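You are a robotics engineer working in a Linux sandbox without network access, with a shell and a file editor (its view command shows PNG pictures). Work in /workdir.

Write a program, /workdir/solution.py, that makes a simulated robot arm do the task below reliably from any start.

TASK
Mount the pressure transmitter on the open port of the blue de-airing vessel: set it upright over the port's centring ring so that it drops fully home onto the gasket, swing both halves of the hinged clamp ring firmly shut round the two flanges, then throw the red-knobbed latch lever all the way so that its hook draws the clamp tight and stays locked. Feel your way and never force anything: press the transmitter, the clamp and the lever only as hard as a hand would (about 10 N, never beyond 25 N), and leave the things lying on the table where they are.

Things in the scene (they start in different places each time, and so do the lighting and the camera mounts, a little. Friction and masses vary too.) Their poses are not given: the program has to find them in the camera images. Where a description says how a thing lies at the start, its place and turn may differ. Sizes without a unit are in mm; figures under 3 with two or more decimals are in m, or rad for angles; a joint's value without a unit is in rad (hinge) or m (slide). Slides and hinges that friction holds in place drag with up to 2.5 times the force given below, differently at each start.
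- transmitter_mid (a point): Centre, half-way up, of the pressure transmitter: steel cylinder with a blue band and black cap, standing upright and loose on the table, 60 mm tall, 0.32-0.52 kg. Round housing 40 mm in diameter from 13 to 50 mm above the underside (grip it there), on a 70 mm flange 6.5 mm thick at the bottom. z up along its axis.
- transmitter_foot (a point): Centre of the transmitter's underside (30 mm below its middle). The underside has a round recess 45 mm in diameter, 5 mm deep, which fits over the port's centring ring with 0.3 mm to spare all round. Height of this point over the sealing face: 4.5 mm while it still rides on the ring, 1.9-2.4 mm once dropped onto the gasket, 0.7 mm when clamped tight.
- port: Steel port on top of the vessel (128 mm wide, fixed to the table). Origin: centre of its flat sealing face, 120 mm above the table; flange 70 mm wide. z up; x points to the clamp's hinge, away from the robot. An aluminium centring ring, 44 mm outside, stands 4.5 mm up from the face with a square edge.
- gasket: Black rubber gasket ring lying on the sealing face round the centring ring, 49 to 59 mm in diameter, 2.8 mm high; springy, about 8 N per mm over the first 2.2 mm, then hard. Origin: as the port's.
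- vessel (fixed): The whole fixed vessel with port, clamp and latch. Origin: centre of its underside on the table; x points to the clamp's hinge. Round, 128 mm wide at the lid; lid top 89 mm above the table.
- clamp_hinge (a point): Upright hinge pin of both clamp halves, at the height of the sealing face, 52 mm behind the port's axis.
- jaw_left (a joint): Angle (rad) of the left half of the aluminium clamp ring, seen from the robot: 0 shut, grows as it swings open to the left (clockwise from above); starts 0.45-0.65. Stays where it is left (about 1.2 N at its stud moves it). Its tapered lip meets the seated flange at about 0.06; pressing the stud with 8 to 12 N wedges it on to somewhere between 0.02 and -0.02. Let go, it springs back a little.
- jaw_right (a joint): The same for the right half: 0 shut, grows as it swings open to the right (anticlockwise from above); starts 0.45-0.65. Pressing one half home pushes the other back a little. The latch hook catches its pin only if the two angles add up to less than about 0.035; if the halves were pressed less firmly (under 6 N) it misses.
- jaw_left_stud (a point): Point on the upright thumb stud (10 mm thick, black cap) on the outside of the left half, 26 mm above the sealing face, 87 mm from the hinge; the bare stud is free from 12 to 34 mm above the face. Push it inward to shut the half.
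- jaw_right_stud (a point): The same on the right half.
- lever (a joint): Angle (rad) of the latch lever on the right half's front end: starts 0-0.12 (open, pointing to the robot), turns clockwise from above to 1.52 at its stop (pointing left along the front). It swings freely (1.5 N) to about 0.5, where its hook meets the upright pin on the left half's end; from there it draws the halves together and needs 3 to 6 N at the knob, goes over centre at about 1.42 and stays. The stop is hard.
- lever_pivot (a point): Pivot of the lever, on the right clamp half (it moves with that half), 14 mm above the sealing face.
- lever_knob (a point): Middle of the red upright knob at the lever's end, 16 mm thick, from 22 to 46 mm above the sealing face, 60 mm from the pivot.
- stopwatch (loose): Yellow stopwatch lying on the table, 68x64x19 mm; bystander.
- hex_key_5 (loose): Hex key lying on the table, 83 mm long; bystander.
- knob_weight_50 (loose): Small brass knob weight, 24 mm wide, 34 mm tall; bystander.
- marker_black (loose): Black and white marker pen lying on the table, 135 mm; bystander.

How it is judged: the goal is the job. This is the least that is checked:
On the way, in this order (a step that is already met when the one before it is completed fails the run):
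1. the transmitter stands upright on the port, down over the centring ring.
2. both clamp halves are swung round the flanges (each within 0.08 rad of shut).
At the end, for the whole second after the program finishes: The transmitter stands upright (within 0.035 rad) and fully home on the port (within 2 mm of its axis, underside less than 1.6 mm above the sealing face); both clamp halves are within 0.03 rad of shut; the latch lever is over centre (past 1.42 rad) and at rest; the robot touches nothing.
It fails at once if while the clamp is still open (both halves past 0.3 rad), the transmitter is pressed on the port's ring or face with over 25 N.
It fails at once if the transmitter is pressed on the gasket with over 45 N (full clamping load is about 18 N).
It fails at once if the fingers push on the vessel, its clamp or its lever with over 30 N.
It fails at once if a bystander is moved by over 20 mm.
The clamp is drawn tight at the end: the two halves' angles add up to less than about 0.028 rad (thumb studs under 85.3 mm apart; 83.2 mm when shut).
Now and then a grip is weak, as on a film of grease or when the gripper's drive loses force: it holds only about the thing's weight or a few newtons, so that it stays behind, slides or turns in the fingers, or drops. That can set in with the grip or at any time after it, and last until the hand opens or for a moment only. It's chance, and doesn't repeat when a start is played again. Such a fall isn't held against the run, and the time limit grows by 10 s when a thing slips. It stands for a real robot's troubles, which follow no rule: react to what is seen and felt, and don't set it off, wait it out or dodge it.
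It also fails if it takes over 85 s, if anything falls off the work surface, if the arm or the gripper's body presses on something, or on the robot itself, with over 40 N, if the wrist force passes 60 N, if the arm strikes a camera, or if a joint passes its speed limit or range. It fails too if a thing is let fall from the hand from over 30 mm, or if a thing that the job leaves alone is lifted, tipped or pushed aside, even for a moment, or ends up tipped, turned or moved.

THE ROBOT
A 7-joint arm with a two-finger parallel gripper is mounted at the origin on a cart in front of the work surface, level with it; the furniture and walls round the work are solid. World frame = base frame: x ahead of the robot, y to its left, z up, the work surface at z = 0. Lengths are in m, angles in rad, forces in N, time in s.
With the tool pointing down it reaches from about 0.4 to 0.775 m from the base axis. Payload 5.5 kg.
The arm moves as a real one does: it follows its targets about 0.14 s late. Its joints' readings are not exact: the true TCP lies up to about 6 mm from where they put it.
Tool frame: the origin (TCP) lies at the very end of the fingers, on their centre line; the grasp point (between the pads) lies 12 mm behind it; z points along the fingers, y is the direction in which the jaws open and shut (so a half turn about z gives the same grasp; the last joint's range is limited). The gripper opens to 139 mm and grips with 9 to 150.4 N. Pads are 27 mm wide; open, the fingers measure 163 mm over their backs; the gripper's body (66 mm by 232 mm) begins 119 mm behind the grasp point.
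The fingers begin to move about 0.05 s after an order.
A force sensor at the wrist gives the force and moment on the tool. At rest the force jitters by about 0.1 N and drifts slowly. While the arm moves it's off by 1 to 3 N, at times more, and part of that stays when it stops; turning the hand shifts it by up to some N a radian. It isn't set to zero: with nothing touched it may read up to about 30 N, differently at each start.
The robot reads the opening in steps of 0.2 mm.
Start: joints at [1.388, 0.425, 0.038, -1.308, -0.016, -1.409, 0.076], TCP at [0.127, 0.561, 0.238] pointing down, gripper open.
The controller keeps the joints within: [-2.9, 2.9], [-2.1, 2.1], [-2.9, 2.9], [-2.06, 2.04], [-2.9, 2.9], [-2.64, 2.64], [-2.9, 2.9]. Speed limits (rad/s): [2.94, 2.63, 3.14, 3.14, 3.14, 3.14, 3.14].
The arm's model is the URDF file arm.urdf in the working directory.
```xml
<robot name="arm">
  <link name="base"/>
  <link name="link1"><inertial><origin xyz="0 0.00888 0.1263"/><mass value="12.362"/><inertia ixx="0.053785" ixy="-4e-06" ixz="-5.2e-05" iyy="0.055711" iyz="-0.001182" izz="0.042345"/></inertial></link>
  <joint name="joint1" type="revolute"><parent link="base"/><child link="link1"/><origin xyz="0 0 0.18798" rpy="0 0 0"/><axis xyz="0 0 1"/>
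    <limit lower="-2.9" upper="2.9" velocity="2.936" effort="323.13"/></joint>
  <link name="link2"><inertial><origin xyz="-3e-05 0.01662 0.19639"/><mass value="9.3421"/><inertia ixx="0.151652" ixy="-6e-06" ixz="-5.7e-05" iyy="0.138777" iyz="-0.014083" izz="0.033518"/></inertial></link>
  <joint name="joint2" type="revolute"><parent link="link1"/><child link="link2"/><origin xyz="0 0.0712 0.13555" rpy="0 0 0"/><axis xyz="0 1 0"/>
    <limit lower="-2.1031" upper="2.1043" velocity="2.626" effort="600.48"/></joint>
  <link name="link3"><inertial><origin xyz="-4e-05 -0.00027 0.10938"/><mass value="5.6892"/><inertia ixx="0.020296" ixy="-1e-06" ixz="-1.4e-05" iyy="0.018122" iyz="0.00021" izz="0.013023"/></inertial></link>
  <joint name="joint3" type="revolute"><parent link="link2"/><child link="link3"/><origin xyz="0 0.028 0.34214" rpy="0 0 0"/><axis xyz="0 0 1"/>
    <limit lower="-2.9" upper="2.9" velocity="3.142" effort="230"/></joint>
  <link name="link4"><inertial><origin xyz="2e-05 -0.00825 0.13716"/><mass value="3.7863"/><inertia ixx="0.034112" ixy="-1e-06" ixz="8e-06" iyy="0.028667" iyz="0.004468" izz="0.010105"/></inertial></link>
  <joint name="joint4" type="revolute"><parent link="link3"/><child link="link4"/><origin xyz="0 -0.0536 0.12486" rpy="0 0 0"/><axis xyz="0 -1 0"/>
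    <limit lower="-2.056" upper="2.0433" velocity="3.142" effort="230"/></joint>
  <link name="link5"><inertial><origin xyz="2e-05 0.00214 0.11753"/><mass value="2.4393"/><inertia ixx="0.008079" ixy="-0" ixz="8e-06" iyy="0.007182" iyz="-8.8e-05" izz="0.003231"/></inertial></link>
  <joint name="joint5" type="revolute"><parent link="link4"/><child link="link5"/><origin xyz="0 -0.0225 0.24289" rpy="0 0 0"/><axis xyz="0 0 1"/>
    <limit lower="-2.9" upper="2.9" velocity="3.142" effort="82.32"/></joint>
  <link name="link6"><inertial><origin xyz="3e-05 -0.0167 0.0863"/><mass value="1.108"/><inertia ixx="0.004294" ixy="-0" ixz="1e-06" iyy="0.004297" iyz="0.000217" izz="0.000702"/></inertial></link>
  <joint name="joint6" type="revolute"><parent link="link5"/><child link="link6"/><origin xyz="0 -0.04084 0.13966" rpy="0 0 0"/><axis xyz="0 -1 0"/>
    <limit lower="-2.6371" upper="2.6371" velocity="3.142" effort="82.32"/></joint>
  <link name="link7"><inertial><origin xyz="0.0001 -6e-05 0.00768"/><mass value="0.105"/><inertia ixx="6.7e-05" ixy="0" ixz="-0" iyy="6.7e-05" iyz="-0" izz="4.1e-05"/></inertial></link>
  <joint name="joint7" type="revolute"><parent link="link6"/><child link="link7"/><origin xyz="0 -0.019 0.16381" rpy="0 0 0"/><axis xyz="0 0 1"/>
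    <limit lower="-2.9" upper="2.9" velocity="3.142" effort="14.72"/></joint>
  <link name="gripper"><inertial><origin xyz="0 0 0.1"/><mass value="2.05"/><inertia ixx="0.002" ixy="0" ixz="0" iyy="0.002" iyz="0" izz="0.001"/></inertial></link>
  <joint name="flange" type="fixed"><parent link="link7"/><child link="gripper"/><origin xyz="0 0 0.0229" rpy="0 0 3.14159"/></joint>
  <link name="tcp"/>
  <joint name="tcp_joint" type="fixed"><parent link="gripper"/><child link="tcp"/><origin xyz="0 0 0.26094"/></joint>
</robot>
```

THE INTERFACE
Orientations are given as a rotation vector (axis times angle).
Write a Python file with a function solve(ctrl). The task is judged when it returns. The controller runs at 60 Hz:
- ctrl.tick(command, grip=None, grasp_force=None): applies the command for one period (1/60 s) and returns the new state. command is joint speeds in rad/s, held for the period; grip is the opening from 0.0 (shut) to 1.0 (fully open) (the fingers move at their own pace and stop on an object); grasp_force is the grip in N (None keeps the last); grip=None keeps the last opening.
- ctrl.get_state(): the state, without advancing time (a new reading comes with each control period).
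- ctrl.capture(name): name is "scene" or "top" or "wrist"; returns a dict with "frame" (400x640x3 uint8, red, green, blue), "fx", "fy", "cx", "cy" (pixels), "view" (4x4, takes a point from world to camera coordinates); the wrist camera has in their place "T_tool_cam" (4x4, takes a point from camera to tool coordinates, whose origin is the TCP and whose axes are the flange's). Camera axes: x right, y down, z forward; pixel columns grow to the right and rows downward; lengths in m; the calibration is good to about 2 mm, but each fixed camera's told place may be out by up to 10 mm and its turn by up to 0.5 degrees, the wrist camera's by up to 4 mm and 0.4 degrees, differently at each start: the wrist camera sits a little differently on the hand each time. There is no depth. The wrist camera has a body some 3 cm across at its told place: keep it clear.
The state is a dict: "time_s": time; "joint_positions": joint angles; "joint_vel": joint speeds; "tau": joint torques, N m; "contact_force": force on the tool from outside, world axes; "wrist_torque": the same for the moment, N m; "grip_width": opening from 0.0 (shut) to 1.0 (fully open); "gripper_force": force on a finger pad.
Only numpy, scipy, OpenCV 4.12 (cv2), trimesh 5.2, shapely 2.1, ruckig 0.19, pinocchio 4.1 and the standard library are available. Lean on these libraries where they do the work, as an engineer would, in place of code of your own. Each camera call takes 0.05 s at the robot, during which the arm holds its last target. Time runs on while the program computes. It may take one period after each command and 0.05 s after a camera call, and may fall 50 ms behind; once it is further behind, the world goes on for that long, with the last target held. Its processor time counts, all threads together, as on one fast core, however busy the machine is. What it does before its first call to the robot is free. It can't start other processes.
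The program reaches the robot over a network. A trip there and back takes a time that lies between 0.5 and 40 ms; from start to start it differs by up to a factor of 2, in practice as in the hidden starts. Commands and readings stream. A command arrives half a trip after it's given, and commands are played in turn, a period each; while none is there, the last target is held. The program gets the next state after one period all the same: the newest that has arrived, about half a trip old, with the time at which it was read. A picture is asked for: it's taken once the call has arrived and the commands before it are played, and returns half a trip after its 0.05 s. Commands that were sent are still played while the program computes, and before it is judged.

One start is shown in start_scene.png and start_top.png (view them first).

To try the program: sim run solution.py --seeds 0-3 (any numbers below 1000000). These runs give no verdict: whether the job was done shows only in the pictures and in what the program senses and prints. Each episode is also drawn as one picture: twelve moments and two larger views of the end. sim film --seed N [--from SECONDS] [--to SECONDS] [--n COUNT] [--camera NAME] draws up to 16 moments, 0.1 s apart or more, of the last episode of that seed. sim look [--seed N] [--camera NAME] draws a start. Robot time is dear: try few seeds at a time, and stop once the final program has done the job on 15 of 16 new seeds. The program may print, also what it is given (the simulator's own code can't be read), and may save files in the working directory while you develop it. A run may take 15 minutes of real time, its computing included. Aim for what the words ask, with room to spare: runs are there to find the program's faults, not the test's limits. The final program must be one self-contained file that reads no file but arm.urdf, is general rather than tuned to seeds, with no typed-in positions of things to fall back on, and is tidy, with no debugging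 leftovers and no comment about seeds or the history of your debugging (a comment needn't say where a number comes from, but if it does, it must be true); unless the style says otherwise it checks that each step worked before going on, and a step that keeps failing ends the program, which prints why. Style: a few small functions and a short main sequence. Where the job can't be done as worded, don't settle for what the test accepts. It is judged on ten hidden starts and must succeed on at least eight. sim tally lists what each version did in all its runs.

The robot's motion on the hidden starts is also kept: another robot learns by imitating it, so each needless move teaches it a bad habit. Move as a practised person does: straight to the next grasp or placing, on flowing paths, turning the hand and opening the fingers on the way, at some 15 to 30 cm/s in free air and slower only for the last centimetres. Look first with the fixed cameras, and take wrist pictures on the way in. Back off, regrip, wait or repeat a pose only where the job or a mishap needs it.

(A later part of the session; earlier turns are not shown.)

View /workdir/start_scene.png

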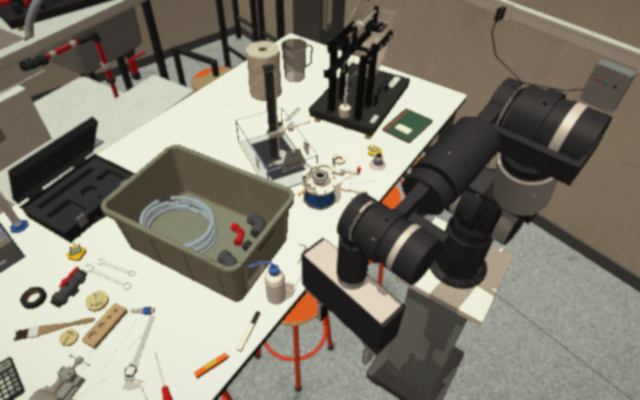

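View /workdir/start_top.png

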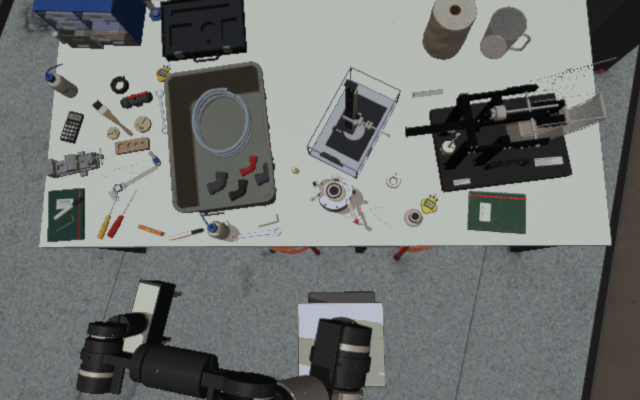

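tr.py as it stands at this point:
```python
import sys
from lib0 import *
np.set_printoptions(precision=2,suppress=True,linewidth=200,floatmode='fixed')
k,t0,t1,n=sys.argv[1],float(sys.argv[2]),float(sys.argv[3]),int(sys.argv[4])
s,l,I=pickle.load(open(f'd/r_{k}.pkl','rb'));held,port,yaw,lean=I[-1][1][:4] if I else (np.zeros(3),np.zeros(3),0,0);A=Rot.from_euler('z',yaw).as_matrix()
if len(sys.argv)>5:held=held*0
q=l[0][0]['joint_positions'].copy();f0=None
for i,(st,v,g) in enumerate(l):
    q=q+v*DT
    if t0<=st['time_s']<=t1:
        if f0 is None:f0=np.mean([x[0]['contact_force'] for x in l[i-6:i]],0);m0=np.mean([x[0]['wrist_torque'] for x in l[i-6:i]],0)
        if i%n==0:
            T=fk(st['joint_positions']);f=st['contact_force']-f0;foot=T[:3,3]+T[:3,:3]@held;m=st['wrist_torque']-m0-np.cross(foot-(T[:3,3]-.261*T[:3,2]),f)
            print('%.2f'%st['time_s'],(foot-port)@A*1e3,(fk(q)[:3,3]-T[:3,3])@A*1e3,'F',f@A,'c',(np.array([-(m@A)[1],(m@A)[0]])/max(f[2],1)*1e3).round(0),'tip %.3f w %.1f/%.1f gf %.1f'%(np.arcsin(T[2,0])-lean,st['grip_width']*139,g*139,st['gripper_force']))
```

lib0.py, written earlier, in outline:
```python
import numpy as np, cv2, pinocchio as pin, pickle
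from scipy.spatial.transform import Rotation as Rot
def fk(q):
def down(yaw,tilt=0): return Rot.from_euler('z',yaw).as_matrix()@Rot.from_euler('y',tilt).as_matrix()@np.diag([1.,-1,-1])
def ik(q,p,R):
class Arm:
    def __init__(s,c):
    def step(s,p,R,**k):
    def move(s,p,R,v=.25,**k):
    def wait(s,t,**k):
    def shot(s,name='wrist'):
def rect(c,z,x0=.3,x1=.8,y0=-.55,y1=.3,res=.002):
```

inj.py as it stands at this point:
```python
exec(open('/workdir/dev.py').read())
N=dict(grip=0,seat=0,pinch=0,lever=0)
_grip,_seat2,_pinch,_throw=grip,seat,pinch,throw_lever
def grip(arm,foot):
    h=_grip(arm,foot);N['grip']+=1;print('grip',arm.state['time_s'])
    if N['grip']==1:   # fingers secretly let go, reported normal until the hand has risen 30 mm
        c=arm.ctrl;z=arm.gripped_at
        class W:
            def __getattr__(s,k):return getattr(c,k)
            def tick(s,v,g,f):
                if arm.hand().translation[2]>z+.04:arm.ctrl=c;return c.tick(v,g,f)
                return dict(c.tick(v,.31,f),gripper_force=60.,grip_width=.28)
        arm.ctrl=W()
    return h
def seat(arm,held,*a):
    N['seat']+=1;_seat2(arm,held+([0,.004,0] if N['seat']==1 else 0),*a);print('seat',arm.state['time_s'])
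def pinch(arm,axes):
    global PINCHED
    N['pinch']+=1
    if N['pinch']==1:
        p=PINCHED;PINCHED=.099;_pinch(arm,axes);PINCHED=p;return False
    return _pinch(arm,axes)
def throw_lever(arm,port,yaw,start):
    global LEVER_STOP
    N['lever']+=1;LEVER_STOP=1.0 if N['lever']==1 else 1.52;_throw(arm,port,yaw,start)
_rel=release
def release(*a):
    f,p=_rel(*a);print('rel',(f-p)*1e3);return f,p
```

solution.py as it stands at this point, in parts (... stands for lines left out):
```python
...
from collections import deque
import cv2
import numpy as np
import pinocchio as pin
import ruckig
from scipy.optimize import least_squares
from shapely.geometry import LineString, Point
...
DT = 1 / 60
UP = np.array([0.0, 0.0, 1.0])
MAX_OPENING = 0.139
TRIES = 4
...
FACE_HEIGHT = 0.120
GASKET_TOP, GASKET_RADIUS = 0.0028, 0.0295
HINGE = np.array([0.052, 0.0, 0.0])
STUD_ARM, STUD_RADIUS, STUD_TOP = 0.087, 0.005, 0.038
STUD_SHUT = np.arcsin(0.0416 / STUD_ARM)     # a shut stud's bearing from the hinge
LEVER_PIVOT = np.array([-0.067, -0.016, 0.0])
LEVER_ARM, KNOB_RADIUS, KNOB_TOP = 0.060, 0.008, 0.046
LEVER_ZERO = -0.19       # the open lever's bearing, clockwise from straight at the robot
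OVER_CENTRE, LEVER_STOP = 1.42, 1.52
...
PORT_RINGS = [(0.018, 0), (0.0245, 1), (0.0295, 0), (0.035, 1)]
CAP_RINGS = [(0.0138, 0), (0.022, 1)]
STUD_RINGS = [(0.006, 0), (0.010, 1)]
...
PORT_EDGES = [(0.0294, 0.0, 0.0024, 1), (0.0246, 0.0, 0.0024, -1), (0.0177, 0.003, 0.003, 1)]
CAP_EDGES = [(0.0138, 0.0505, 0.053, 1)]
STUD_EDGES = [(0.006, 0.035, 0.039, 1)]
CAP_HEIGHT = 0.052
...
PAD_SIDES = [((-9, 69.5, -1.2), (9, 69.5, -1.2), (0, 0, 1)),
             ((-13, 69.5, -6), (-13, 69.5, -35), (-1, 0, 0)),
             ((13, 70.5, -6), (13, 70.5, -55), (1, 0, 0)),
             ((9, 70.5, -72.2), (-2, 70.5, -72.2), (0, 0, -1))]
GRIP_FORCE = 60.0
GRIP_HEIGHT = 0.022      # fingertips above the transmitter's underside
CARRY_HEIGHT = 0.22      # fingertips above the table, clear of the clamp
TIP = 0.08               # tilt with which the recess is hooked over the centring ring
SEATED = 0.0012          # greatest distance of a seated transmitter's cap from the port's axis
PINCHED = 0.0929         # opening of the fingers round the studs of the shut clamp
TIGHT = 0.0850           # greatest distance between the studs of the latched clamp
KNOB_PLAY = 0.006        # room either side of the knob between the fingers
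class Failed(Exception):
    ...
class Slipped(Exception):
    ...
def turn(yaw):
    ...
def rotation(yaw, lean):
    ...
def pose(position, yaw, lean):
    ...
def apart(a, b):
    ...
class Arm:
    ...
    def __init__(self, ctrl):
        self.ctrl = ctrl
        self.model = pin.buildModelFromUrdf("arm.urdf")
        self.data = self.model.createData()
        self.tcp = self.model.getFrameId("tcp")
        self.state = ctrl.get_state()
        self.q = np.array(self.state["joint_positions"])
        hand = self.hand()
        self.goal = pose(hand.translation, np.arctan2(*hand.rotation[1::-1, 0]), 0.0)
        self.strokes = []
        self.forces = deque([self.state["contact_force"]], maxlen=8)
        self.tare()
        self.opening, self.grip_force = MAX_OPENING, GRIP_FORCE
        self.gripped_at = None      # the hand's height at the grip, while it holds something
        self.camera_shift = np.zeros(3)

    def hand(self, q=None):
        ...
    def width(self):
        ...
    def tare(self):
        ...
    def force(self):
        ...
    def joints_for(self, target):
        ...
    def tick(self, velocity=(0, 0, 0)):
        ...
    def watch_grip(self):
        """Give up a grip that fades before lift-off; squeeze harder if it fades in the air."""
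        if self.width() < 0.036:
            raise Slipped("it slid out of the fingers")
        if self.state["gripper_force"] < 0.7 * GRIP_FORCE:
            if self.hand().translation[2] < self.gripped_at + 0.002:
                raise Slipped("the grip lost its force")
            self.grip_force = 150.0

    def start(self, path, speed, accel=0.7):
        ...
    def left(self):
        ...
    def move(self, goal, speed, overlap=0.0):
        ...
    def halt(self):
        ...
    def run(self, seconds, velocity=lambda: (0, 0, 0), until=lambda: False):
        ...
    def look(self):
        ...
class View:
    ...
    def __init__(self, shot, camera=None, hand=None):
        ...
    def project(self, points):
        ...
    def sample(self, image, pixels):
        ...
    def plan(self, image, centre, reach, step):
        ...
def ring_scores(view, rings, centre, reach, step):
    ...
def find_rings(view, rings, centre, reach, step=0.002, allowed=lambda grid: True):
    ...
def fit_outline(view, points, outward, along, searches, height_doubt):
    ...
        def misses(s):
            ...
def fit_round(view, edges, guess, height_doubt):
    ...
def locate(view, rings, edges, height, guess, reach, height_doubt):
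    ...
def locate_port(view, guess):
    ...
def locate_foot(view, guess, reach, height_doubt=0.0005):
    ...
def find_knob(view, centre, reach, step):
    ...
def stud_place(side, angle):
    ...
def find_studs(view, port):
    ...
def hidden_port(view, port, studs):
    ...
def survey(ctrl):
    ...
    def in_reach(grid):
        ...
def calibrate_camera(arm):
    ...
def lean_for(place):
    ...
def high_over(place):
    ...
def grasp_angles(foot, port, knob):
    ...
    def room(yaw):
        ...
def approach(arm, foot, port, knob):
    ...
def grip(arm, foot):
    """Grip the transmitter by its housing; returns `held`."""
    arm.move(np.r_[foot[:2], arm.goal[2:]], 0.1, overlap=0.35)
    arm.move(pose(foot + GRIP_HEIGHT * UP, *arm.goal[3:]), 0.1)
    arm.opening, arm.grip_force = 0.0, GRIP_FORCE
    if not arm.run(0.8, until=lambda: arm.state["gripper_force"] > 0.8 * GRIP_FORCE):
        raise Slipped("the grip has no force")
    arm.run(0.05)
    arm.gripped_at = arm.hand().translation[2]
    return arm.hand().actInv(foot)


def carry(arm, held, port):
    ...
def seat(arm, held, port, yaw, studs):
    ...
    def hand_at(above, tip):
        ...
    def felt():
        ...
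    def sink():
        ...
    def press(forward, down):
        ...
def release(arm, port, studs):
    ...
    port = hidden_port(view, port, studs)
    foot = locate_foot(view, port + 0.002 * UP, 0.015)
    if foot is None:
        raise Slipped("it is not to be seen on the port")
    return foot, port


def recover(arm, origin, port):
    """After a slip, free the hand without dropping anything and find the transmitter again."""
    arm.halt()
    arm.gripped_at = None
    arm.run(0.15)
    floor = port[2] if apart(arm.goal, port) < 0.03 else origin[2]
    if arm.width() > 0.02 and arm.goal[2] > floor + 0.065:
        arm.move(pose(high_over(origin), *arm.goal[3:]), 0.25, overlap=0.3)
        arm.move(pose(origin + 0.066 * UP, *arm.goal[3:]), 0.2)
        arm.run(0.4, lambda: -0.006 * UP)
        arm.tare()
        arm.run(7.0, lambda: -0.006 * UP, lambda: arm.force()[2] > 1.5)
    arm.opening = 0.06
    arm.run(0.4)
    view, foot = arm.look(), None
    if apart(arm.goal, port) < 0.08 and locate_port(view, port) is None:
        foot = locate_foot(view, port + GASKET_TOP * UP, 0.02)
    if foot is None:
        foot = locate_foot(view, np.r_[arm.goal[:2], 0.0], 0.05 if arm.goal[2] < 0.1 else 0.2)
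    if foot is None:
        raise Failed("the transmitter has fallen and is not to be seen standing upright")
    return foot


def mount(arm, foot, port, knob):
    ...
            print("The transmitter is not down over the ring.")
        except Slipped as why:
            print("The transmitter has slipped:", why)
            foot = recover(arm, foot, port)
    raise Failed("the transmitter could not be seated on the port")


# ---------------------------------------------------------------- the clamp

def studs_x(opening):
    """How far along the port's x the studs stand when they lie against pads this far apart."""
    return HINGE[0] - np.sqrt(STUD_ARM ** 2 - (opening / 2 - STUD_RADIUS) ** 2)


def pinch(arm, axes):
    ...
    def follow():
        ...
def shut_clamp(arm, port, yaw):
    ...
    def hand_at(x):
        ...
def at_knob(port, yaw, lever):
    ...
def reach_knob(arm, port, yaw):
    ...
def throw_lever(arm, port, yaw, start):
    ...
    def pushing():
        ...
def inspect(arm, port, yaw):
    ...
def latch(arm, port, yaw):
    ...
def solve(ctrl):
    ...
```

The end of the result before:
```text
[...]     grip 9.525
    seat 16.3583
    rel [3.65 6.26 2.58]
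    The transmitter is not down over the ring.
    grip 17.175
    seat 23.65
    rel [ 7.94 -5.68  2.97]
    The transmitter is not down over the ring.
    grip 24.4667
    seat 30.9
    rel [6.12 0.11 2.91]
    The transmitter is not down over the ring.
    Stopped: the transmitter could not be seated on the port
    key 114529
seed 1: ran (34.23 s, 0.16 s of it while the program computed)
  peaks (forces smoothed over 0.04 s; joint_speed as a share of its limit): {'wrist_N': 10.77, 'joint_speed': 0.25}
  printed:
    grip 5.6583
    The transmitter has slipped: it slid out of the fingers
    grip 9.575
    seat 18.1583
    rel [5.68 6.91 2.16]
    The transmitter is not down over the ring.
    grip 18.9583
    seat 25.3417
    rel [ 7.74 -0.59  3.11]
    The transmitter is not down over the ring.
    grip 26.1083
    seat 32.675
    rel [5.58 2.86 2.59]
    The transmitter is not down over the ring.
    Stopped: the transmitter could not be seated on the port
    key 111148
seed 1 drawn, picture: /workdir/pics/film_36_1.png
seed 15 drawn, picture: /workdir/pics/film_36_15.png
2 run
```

```bash
cd /workdir; python tr.py 111148 27.5 32.8 8 | cut -c1-110; python - <<'E'
from lib0 import *
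s,l,I=pickle.load(open('d/r_111148.pkl','rb'))
for i in I:print(i[0],i[1][0]*1e3,i[1][1]*1e3,i[1][2:])
print([round(c['s']['time_s'],1) for c in s])
ims=[cv2.resize(c['frame'][175:285,235:355],None,fx=4,fy=4,interpolation=cv2.INTER_CUBIC) for c in s[4:13]]
cv2.imwrite('pics/w.png',np.vstack([np.hstack(ims[i:i+3]) for i in (0,3,6)])[...,::-1])
E
```

View /workdir/pics/w.png

```text
27.57 [-67.06  15.12  65.48] [ 0.47 -0.02 -1.26] F [ 0.32 -0.11  0.14] c [-51.00  21.00] tip 0.001 w 39.2/0.0 
27.71 [-65.61  14.87  64.53] [ 7.10 -1.75 -4.72] F [-0.28 -0.15  1.08] c [22.00 38.00] tip 0.003 w 39.2/0.0 gf
27.84 [-57.87  13.63  60.29] [15.38 -4.39 -9.12] F [-0.70  0.56  1.19] c [ 59.00 -78.00] tip 0.014 w 39.2/0.0 
27.98 [-43.47   9.75  51.79] [18.47 -4.71 -9.99] F [-0.06 -0.60  0.33] c [-59.00 198.00] tip 0.031 w 39.2/0.0 
28.11 [-26.86   4.98  42.12] [17.07 -3.54 -8.61] F [1.62 0.30 0.31] c [-554.00  -76.00] tip 0.050 w 39.2/0.0 g
28.24 [-12.50   0.94  33.28] [ 9.21 -0.94 -7.77] F [ 2.04 -0.98  0.40] c [-610.00  227.00] tip 0.067 w 39.2/0.
28.38 [-4.36 -0.69 25.71] [ 1.72  0.64 -8.38] F [ 1.44 -1.53  0.12] c [-463.00  367.00] tip 0.077 w 39.2/0.0 g
28.51 [-2.81 -0.31 18.27] [ 0.23  0.29 -8.39] F [ 1.51 -0.75  0.87] c [-664.00  189.00] tip 0.080 w 39.2/0.0 g
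28.64 [-2.62  0.00 11.54] [ 0.05 -0.01 -3.87] F [ 0.38 -1.40 -0.49] c [-328.00  368.00] tip 0.081 w 39.2/0.0 g
28.84 [-2.50 -0.07  8.26] [ 0.04  0.13 -0.86] F [ 0.71 -0.64  0.09] c [-435.00  155.00] tip 0.080 w 39.2/0.0 g
28.98 [-2.12 -0.08  8.21] [-0.24  0.29 -1.34] F [ 0.85 -0.47 -0.04] c [-469.00  114.00] tip 0.081 w 39.2/0.0 g
29.11 [-2.11 -0.05  7.62] [-0.25  0.42 -1.28] F [ 1.10 -0.39 -0.37] c [-527.00   84.00] tip 0.081 w 39.2/0.0 g
29.24 [-2.24 -0.08  6.83] [-0.11  0.59 -1.03] F [ 0.82 -0.18 -0.28] c [-450.00   28.00] tip 0.081 w 39.2/0.0 g
29.38 [-2.25 -0.03  6.22] [-0.04  0.68 -0.95] F [ 0.62 -0.17  0.32] c [-419.00    2.00] tip 0.081 w 39.2/0.0 g
29.51 [-2.16  0.02  5.79] [ 0.15  0.70 -0.09] F [ 0.25 -0.48  2.33] c [-184.00   15.00] tip 0.081 w 39.2/0.0 g
29.64 [-2.14  0.07  5.73] [0.79 0.61 0.00] F [-0.33 -1.74  3.88] c [-105.00    2.00] tip 0.081 w 39.2/0.0 gf 5
29.77 [-1.42  0.24  5.82] [ 0.64  0.35 -0.02] F [-1.64 -1.12  3.36] c [-95.00   7.00] tip 0.081 w 39.2/0.0 gf 
29.91 [-0.82  0.36  5.90] [ 0.56  0.16 -0.06] F [-1.11 -1.18  2.74] c [-156.00   50.00] tip 0.081 w 39.2/0.0 g
30.04 [-0.14  0.39  6.04] [ 0.47  0.09 -0.18] F [-0.60 -0.92  2.12] c [-196.00   61.00] tip 0.081 w 39.2/0.0 g
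30.18 [0.47 0.41 6.16] [ 0.45  0.04 -0.30] F [-0.66 -0.78  1.69] c [-190.00   29.00] tip 0.081 w 39.2/0.0 gf 5
30.31 [1.02 0.52 6.17] [ 0.50 -0.10 -0.32] F [-0.65 -0.60  1.78] c [-211.00   31.00] tip 0.081 w 39.2/0.0 gf 5
30.44 [1.63 0.55 6.20] [ 0.50 -0.13 -0.35] F [-0.15 -0.42  2.04] c [-258.00   11.00] tip 0.081 w 39.2/0.0 gf 5
30.57 [2.23 0.57 6.20] [ 0.54 -0.14 -0.36] F [-0.18 -0.48  1.91] c [-278.00   21.00] tip 0.081 w 39.2/0.0 gf 5
30.71 [2.86 0.60 6.23] [ 0.53 -0.16 -0.38] F [-0.83 -0.31  2.50] c [-163.00   -4.00] tip 0.081 w 39.2/0.0 gf 5
30.84 [3.44 0.64 6.22] [ 0.52 -0.19 -0.34] F [-0.75 -0.50  2.76] c [-182.00    7.00] tip 0.081 w 39.2/0.0 gf 5
30.98 [3.93 0.66 6.22] [ 0.60 -0.22 -0.32] F [-1.03 -0.71  3.20] c [-166.00   27.00] tip 0.080 w 39.2/0.0 gf 5
31.11 [4.61 0.65 6.27] [ 0.49 -0.23 -0.34] F [-0.96 -0.37  2.81] c [-181.00   27.00] tip 0.081 w 39.2/0.0 gf 5
31.24 [5.19 0.56 6.31] [ 0.47 -0.11 -0.34] F [-1.18 -0.21  3.12] c [-144.00   28.00] tip 0.081 w 39.2/0.0 gf 5
31.38 [5.73 0.46 6.32] [ 0.47 -0.00 -0.31] F [-1.14 -0.58  3.00] c [-149.00   54.00] tip 0.081 w 39.2/0.0 gf 5
31.51 [6.29 0.40 6.35] [ 0.30  0.04 -0.32] F [-1.14 -0.67  2.68] c [-151.00   61.00] tip 0.081 w 39.2/0.0 gf 5
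31.64 [6.60 0.36 6.36] [ 0.13  0.07 -0.42] F [-1.08 -0.53  2.40] c [-164.00   68.00] tip 0.080 w 39.2/0.0 gf 5
31.77 [6.94 0.38 6.59] [ 0.08  0.03 -0.98] F [ 0.12 -0.75 -0.07] c [-262.00  186.00] tip 0.078 w 39.2/0.0 gf 5
31.91 [7.18 0.38 6.34] [ 0.14  0.03 -1.19] F [ 0.31 -0.38  0.31] c [-308.00   85.00] tip 0.069 w 39.2/0.0 gf 5
32.04 [7.49 0.31 5.69] [ 0.01  0.16 -0.87] F [-1.02  0.44  9.79] c [-51.00   0.00] tip 0.056 w 39.2/0.0 gf 59.
32.17 [7.58 0.28 5.41] [-0.02  0.31 -0.72] F [-2.00  0.54 11.06] c [-35.00  -0.00] tip 0.043 w 39.2/0.0 gf 59.
32.31 [7.57 0.24 5.26] [-0.01  0.43 -0.67] F [-1.92  0.22 10.66] c [-32.00  -4.00] tip 0.031 w 39.2/0.0 gf 59.
32.44 [7.54 0.23 5.07] [ 0.02  0.51 -0.58] F [-1.67  0.40 10.19] c [-31.00 -17.00] tip 0.018 w 39.2/0.0 gf 59.
32.58 [7.59 0.23 4.86] [-0.15  0.58 -0.24] F [-2.52  0.13 13.98] c [-20.00  -5.00] tip 0.007 w 39.2/0.0 gf 59.
32.71 [7.56 0.24 4.80] [-0.28  0.61  0.10] F [-2.67 -0.24 13.14] c [-13.00  -5.00] tip 0.001 w 39.2/85.0 gf 59
12.475 [-1.54242486  3.45964434 22.10351938] [569.84459821  99.42778907 121.02739624] (np.float64(0.2202580547385826), np.float64(0.013838532036586545))
20.3083 [ 0.27860312 -1.09738252 21.0077798 ] [569.3087692   98.94557499 119.73499179] (np.float64(0.2196280356739771), np.float64(0.013838532036586545))
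27.4583 [ 0.6177738   0.03159092 20.13144728] [569.30447111  98.8968477  120.15271912] (np.float64(0.2180962710488685), np.float64(0.013838532036586545))
[0.1, 0.2, 4.3, 7.0, 8.5, 12.5, 13.9, 18.4, 20.3, 21.6, 25.5, 27.5, 28.8, 32.9]
```

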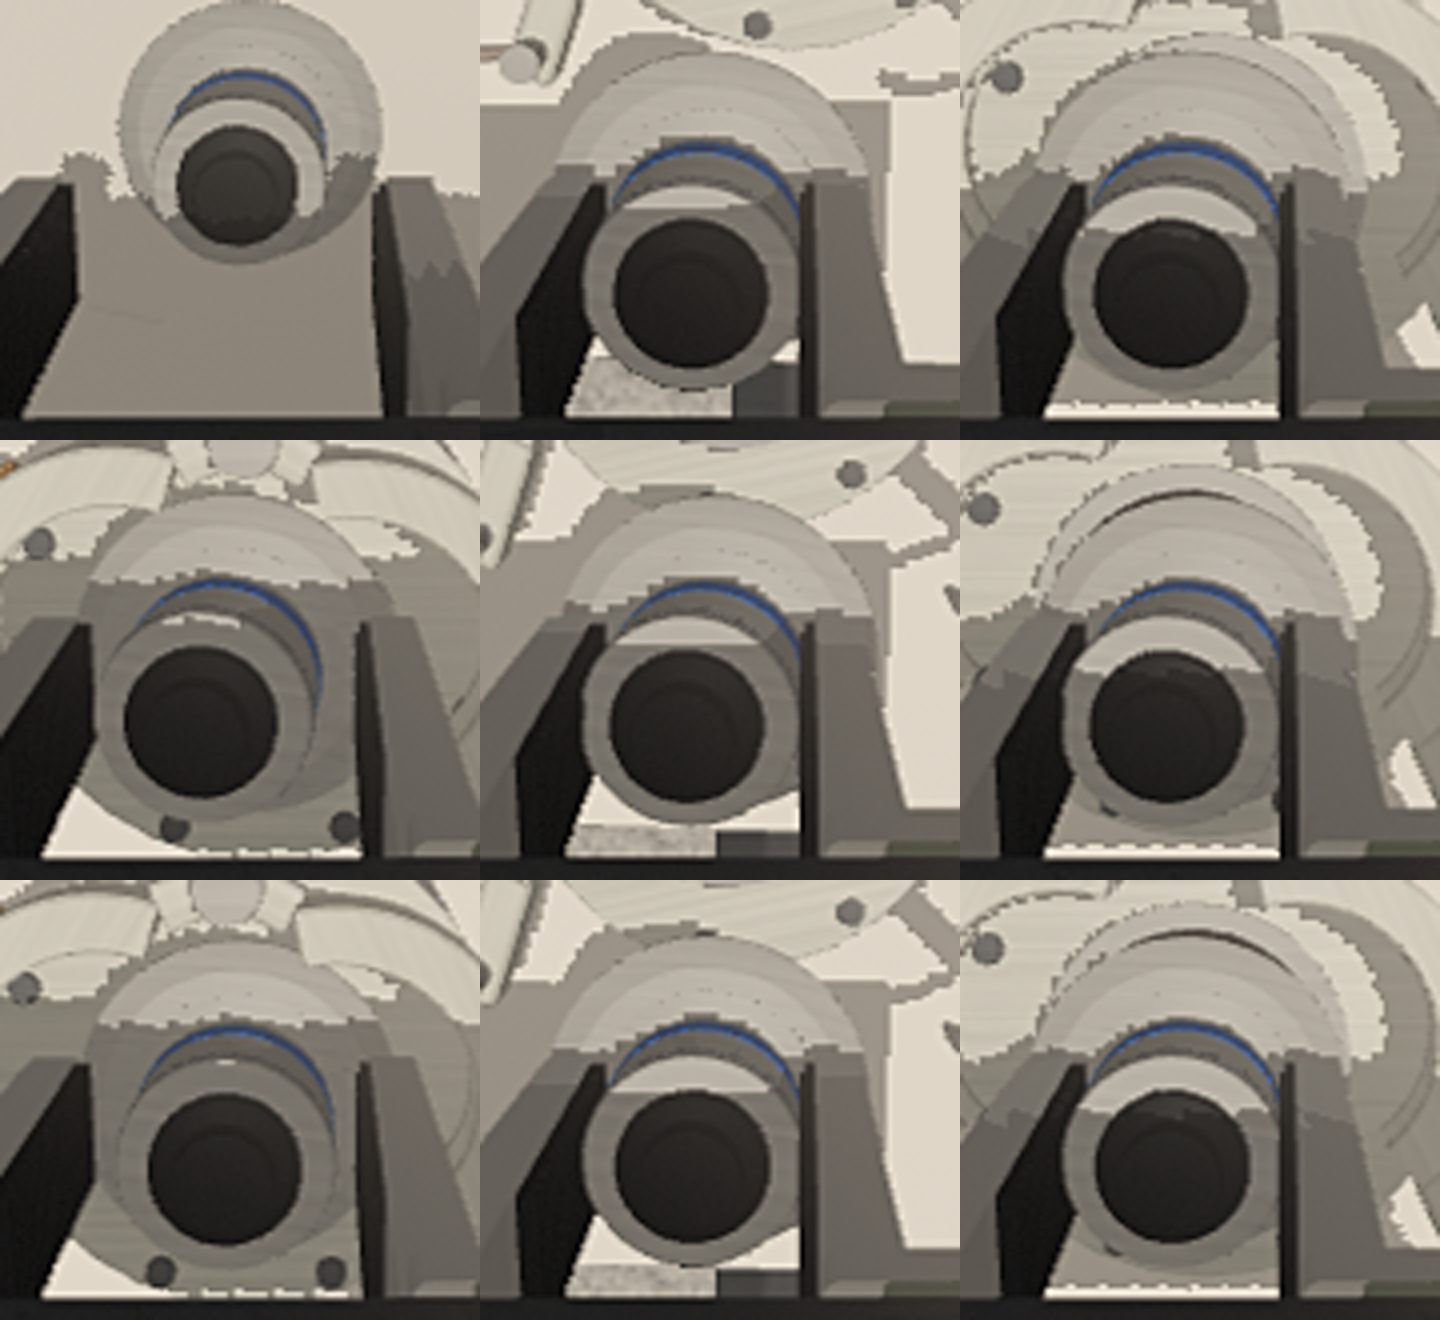

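```bash
cd /workdir; python - <<'E'
s=open('solution.py').read()
a=s.index('def recover(');b=s.index('# ---------------------------------------------------------------- the clamp')
s=s[:a]+'''def put_down(arm, home, height):
    """Take the transmitter back to the pose `home` on the table, feeling down from `height`."""
    for place in (arm.goal, home):
        yaw = place[3]
        arm.move(pose(high_over(place), yaw, arm.goal[4]), 0.25, overlap=0.45)
    arm.move(pose(home[:3] + height * UP, yaw, arm.goal[4]), 0.2)
    arm.run(0.35, lambda: -0.006 * UP)
    arm.tare()
    arm.run((height - 0.012) / 0.006, lambda: -0.006 * UP, lambda: arm.force()[2] > 1.5)


def let_go_and_find(arm, port):
    """Open the fingers and find the transmitter standing on the port or on the table."""
    arm.gripped_at, arm.opening = None, 0.06
    arm.run(0.4)
    view, foot = arm.look(), None
    if apart(arm.goal, port) < 0.08 and locate_port(view, port) is None:
        foot = locate_foot(view, port + GASKET_TOP * UP, 0.02)
    if foot is None:
        foot = locate_foot(view, np.r_[arm.goal[:2], 0.0], 0.05 if arm.goal[2] < 0.1 else 0.2)
    if foot is None:
        raise Failed("the transmitter has fallen and is not to be seen standing upright")
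    return foot


def recover(arm, home, port):
    """After a slip, put down whatever still hangs in the fingers and find the transmitter again."""
    arm.halt()
    arm.gripped_at = None
    arm.run(0.15)
    floor = port[2] if apart(arm.goal, port) < 0.03 else 0.0
    if arm.width() > 0.02 and arm.goal[2] > floor + 0.065:
        put_down(arm, home, 0.066)
    return let_go_and_find(arm, port)


def mount(arm, foot, port, knob):
    """Fetch and seat the transmitter; returns the port's exact place and its yaw."""
    yaw = None
    for _ in range(TRIES):
        try:
            if foot[2] > FACE_HEIGHT / 2:
                print("The transmitter sits askew on the ring: standing it on the table again.")
                grip(arm, foot)
                put_down(arm, home, GRIP_HEIGHT + 0.01)
                foot = let_go_and_find(arm, port)
            if apart(arm.goal, foot) > 0.02 or arm.goal[2] > 0.12:
                foot = approach(arm, foot, port, knob)
            home = pose(foot, *arm.goal[3:])
            held, port, yaw, studs = carry(arm, grip(arm, foot), port)
            seat(arm, held, port, yaw, studs)
            foot, port = release(arm, port, studs)
        except Slipped as why:
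            print("The transmitter has slipped:", why)
            foot = recover(arm, home, port)
        if yaw is not None and apart(foot, port) < SEATED:
            return port, yaw
    raise Failed("the transmitter could not be seated on the port")


'''+s[b:]
s=s.replace('''    for place in (arm.goal, home):
        yaw = place[3]
        arm.move(pose(high_over(place), yaw, arm.goal[4]), 0.25, overlap=0.45)
    arm.move(pose(home[:3] + height * UP, yaw, arm.goal[4]), 0.2)
''','''    arm.move(np.r_[arm.goal[:2], CARRY_HEIGHT, arm.goal[3:]], 0.25, overlap=0.3)
    arm.move(pose(high_over(home), *home[3:]), 0.28, overlap=0.45)
    arm.move(home + pose(height * UP, 0, 0), 0.2)
''')
s=s.replace('''            if self.hand().translation[2] < self.gripped_at + 0.002:''','''            if abs(self.hand().translation[2] - self.gripped_at) < 0.002:''')
s=s.replace('''    arm.gripped_at = arm.hand().translation[2]''','''    arm.gripped_at = arm.hand().translation''')
s=s.replace("if abs(self.hand().translation[2] - self.gripped_at) < 0.002:","if np.linalg.norm(self.hand().translation - self.gripped_at) < 0.002:").replace("# the hand's height at the grip, while it holds something","# where the hand gripped, for as long as it holds on")
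open('solution.py','w').write(s)
t=open('inj.py').read().replace("z=arm.gripped_at","z=arm.gripped_at[2]");open('inj.py','w').write(t)
E
sim run inj.py --seeds 15,0
```

```text
seed 15: ran (46.13 s, 0.07 s of it while the program computed)
  peaks (forces smoothed over 0.04 s; joint_speed as a share of its limit): {'wrist_N': 14.3, 'joint_speed': 0.26}
  printed:
    grip 5.6167
    The transmitter has slipped: it slid out of the fingers
    grip 9.525
    seat 16.3583
    rel [3.65 6.26 2.58]
    The transmitter sits askew on the ring: standing it on the table again.
    grip 17.175
    grip 22.4833
    seat 29.4833
    rel [ 0.39 -0.11  2.04]
    The clamp is not shut.
    The lever is not over centre.
    Mounted and latched: lever at 1.51 rad, studs 82.8 mm apart.
    key 114529
seed 0: ran (48.5 s, 0.18 s of it while the program computed)
  peaks (forces smoothed over 0.04 s; joint_speed as a share of its limit): {'wrist_N': 10.48, 'joint_speed': 0.26}
  printed:
    grip 5.7917
    The transmitter has slipped: it slid out of the fingers
    grip 9.7583
    seat 17.9
    rel [9.89 3.47 2.  ]
    The transmitter sits askew on the ring: standing it on the table again.
    grip 18.7
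    grip 24.1833
    seat 31.7833
    rel [-0.06 -0.33  1.91]
    The clamp is not shut.
    The lever is not over centre.
    Mounted and latched: lever at 1.50 rad, studs 83.3 mm apart.
    key 111025
seed 0 drawn, picture: /workdir/pics/film_38_0.png
seed 15 drawn, picture: /workdir/pics/film_38_15.png
2 run
```

```bash
cd /workdir; sim run solution.py --seeds 100-107 | grep -v "printed"
```

```text
seed 100: ran (24.11 s)
  peaks (forces smoothed over 0.04 s; joint_speed as a share of its limit): {'wrist_N': 10.99, 'joint_speed': 0.25}
    Mounted and latched: lever at 1.52 rad, studs 83.3 mm apart.
seed 101: ran (24.02 s, 0.06 s of it while the program computed)
  peaks (forces smoothed over 0.04 s; joint_speed as a share of its limit): {'wrist_N': 9.73, 'joint_speed': 0.25}
    Mounted and latched: lever at 1.50 rad, studs 82.9 mm apart.
seed 102: ran (24.16 s, 0.23 s of it while the program computed)
  peaks (forces smoothed over 0.04 s; joint_speed as a share of its limit): {'wrist_N': 10.97, 'joint_speed': 0.26}
    Mounted and latched: lever at 1.49 rad, studs 83.0 mm apart.
seed 103: ran (23.93 s, 0.07 s of it while the program computed)
  peaks (forces smoothed over 0.04 s; joint_speed as a share of its limit): {'wrist_N': 9.97, 'joint_speed': 0.26}
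    Mounted and latched: lever at 1.50 rad, studs 82.7 mm apart.
seed 104: ran (23.37 s)
  peaks (forces smoothed over 0.04 s; joint_speed as a share of its limit): {'wrist_N': 10.28, 'joint_speed': 0.26}
    Mounted and latched: lever at 1.50 rad, studs 82.8 mm apart.
seed 105: ran (24.97 s)
  peaks (forces smoothed over 0.04 s; joint_speed as a share of its limit): {'wrist_N': 9.52, 'joint_speed': 0.25}
    Mounted and latched: lever at 1.51 rad, studs 82.8 mm apart.
seed 106: ran (23.59 s, 0.11 s of it while the program computed)
  peaks (forces smoothed over 0.04 s; joint_speed as a share of its limit): {'wrist_N': 9.42, 'joint_speed': 0.25}
    Mounted and latched: lever at 1.49 rad, studs 83.1 mm apart.
seed 107: ran (23.9 s, 0.07 s of it while the program computed)
  peaks (forces smoothed over 0.04 s; joint_speed as a share of its limit): {'wrist_N': 10.86, 'joint_speed': 0.26}
    Mounted and latched: lever at 1.51 rad, studs 82.8 mm apart.
seed 100 drawn, picture: /workdir/pics/film_46_100.png
seed 101 drawn, picture: /workdir/pics/film_46_101.png
seed 102 drawn, picture: /workdir/pics/film_46_102.png
seed 103 drawn, picture: /workdir/pics/film_46_103.png
seed 104 drawn, picture: /workdir/pics/film_46_104.png
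seed 105 drawn, picture: /workdir/pics/film_46_105.png
seed 106 drawn, picture: /workdir/pics/film_46_106.png
seed 107 drawn, picture: /workdir/pics/film_46_107.png
8 run
```

View /workdir/pics/film_46_105.png

```bash
cd /workdir; sim run solution.py --seeds 108-115 | grep -v "printed"
```

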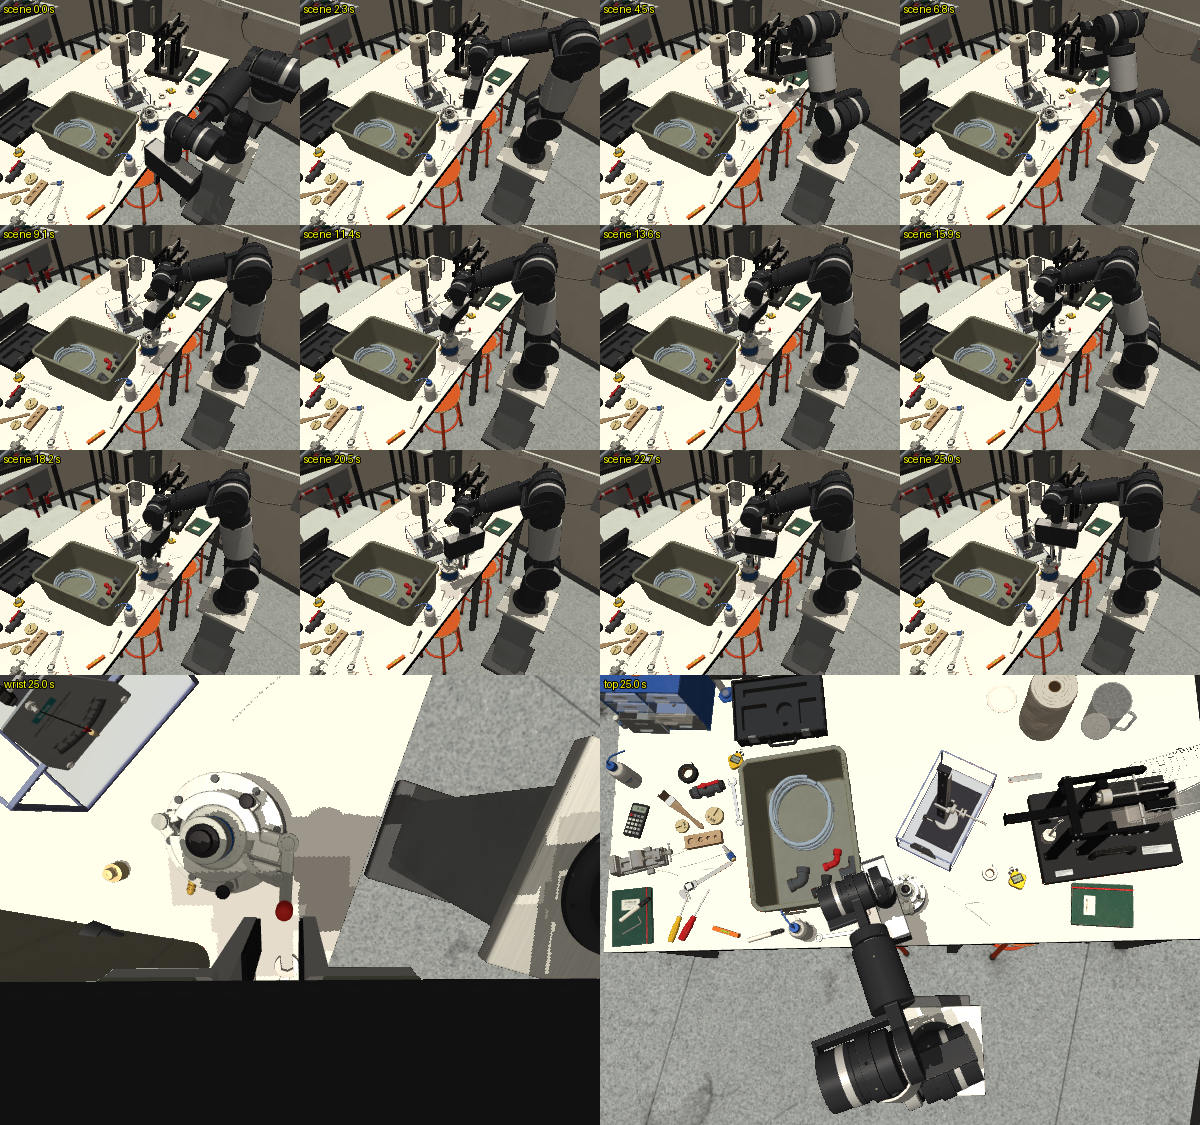

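```text
seed 108: ran (23.98 s, 0.18 s of it while the program computed)
  peaks (forces smoothed over 0.04 s; joint_speed as a share of its limit): {'wrist_N': 9.65, 'joint_speed': 0.25}
    Mounted and latched: lever at 1.51 rad, studs 82.8 mm apart.
seed 109: ran (23.7 s)
  peaks (forces smoothed over 0.04 s; joint_speed as a share of its limit): {'wrist_N': 9.17, 'joint_speed': 0.26}
    Mounted and latched: lever at 1.50 rad, studs 83.0 mm apart.
seed 110: ran (24.37 s)
  peaks (forces smoothed over 0.04 s; joint_speed as a share of its limit): {'wrist_N': 10.12, 'joint_speed': 0.25}
    Mounted and latched: lever at 1.51 rad, studs 82.8 mm apart.
seed 111: ran (23.72 s)
  peaks (forces smoothed over 0.04 s; joint_speed as a share of its limit): {'wrist_N': 11.74, 'joint_speed': 0.25}
    Mounted and latched: lever at 1.50 rad, studs 82.9 mm apart.
seed 112: ran (23.87 s)
  peaks (forces smoothed over 0.04 s; joint_speed as a share of its limit): {'wrist_N': 11.34, 'joint_speed': 0.25}
    Mounted and latched: lever at 1.50 rad, studs 82.8 mm apart.
seed 113: ran (23.27 s, 0.12 s of it while the program computed)
  peaks (forces smoothed over 0.04 s; joint_speed as a share of its limit): {'wrist_N': 10.02, 'joint_speed': 0.26}
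    Mounted and latched: lever at 1.50 rad, studs 82.5 mm apart.
seed 114: ran (24.07 s)
  peaks (forces smoothed over 0.04 s; joint_speed as a share of its limit): {'wrist_N': 9.33, 'joint_speed': 0.25}
    Mounted and latched: lever at 1.50 rad, studs 82.8 mm apart.
seed 115: ran (23.8 s, 0.07 s of it while the program computed)
  peaks (forces smoothed over 0.04 s; joint_speed as a share of its limit): {'wrist_N': 8.98, 'joint_speed': 0.25}
    Mounted and latched: lever at 1.50 rad, studs 82.7 mm apart.
seed 108 drawn, picture: /workdir/pics/film_54_108.png
seed 109 drawn, picture: /workdir/pics/film_54_109.png
seed 110 drawn, picture: /workdir/pics/film_54_110.png
seed 111 drawn, picture: /workdir/pics/film_54_111.png
seed 112 drawn, picture: /workdir/pics/film_54_112.png
seed 113 drawn, picture: /workdir/pics/film_54_113.png
seed 114 drawn, picture: /workdir/pics/film_54_114.png
seed 115 drawn, picture: /workdir/pics/film_54_115.png
8 run
```

```bash
cd /workdir; python - <<'E'
import cv2,glob,numpy as np
ims=[]
for s in range(100,116):
    im=cv2.imread(glob.glob(f'pics/film_*_{s}.png')[0])
    a=cv2.resize(im[745:945,135:335],None,fx=1.2,fy=1.2,interpolation=cv2.INTER_CUBIC)
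    st,en=[cv2.resize(x,(240,120),interpolation=cv2.INTER_CUBIC) for x in(im[70:130,110:230],im[520:580,1010:1130])]
    ims.append(np.hstack([a,np.vstack([st,en])]))
cv2.imwrite('pics/w.png',np.vstack([np.hstack(ims[i:i+4]) for i in range(0,16,4)]))
E
sim tally solution.py; grep -n "print\|seed" solution.py; wc -l solution.py
```

View /workdir/pics/w.png

```text
version 1, probe0.py: 2 runs, on seeds 0-1; peak wrist force 0 N, highest fall 0 mm, largest shift of a thing to be left alone 0 mm
version 2, probe0.py: 10 runs, on seeds 2-11; peak wrist force 0 N, highest fall 0 mm, largest shift of a thing to be left alone 0 mm
version 3, probe1.py: 1 runs, on seeds 0; peak wrist force 46 N, highest fall 0 mm, largest shift of a thing to be left alone 0 mm
version 4, probe1.py: 1 runs, on seeds 0; peak wrist force 7 N, highest fall 0 mm, largest shift of a thing to be left alone 0 mm
version 5, dev.py: 1 runs, on seeds 0; peak wrist force 24 N, highest fall 0 mm, largest shift of a thing to be left alone 0 mm
version 6, dev.py: 7 runs, on seeds 1-6; peak wrist force 12 N, highest fall 0 mm, largest shift of a thing to be left alone 0 mm
version 7, dev.py: 12 runs, on seeds 3,5-15; peak wrist force 12 N, highest fall 0 mm, largest shift of a thing to be left alone 0 mm
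version 8, inj.py: 2 runs, on seeds 1,15; peak wrist force 14 N, highest fall 0 mm, largest shift of a thing to be left alone 0 mm
version 9, inj.py: 2 runs, on seeds 0,15; peak wrist force 14 N, highest fall 0 mm, largest shift of a thing to be left alone 0 mm
version 10, solution.py as it stands: 16 runs, on seeds 100-115; peak wrist force 12 N, highest fall 0 mm, largest shift of a thing to be left alone 0 mm
535:                print("The transmitter sits askew on the ring: standing it on the table again.")
546:            print("The transmitter has slipped:", why)
587:        print("The clamp is not shut.")
650:        print("The lever is not over centre.")
665:        print(f"Mounted and latched: lever at {lever:.2f} rad, studs {spacing * 1000:.1f} mm apart.")
667:        print("Stopped:", why)
667 solution.py
```

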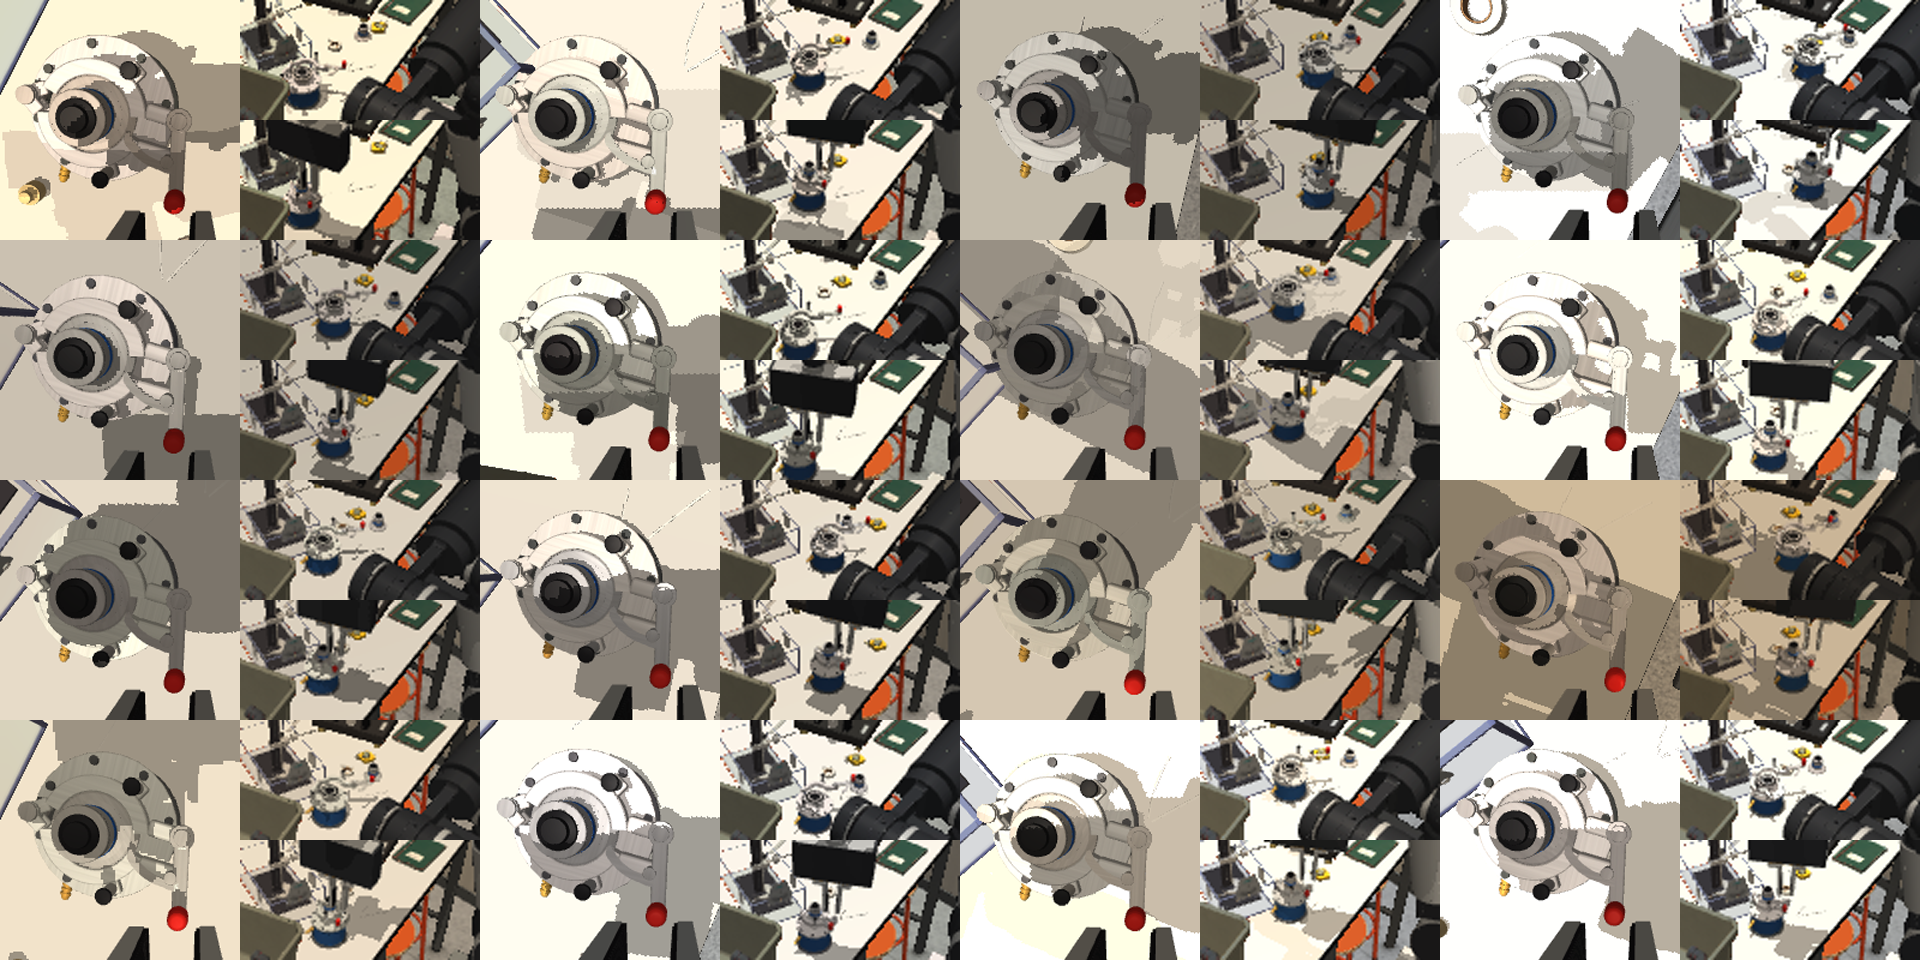

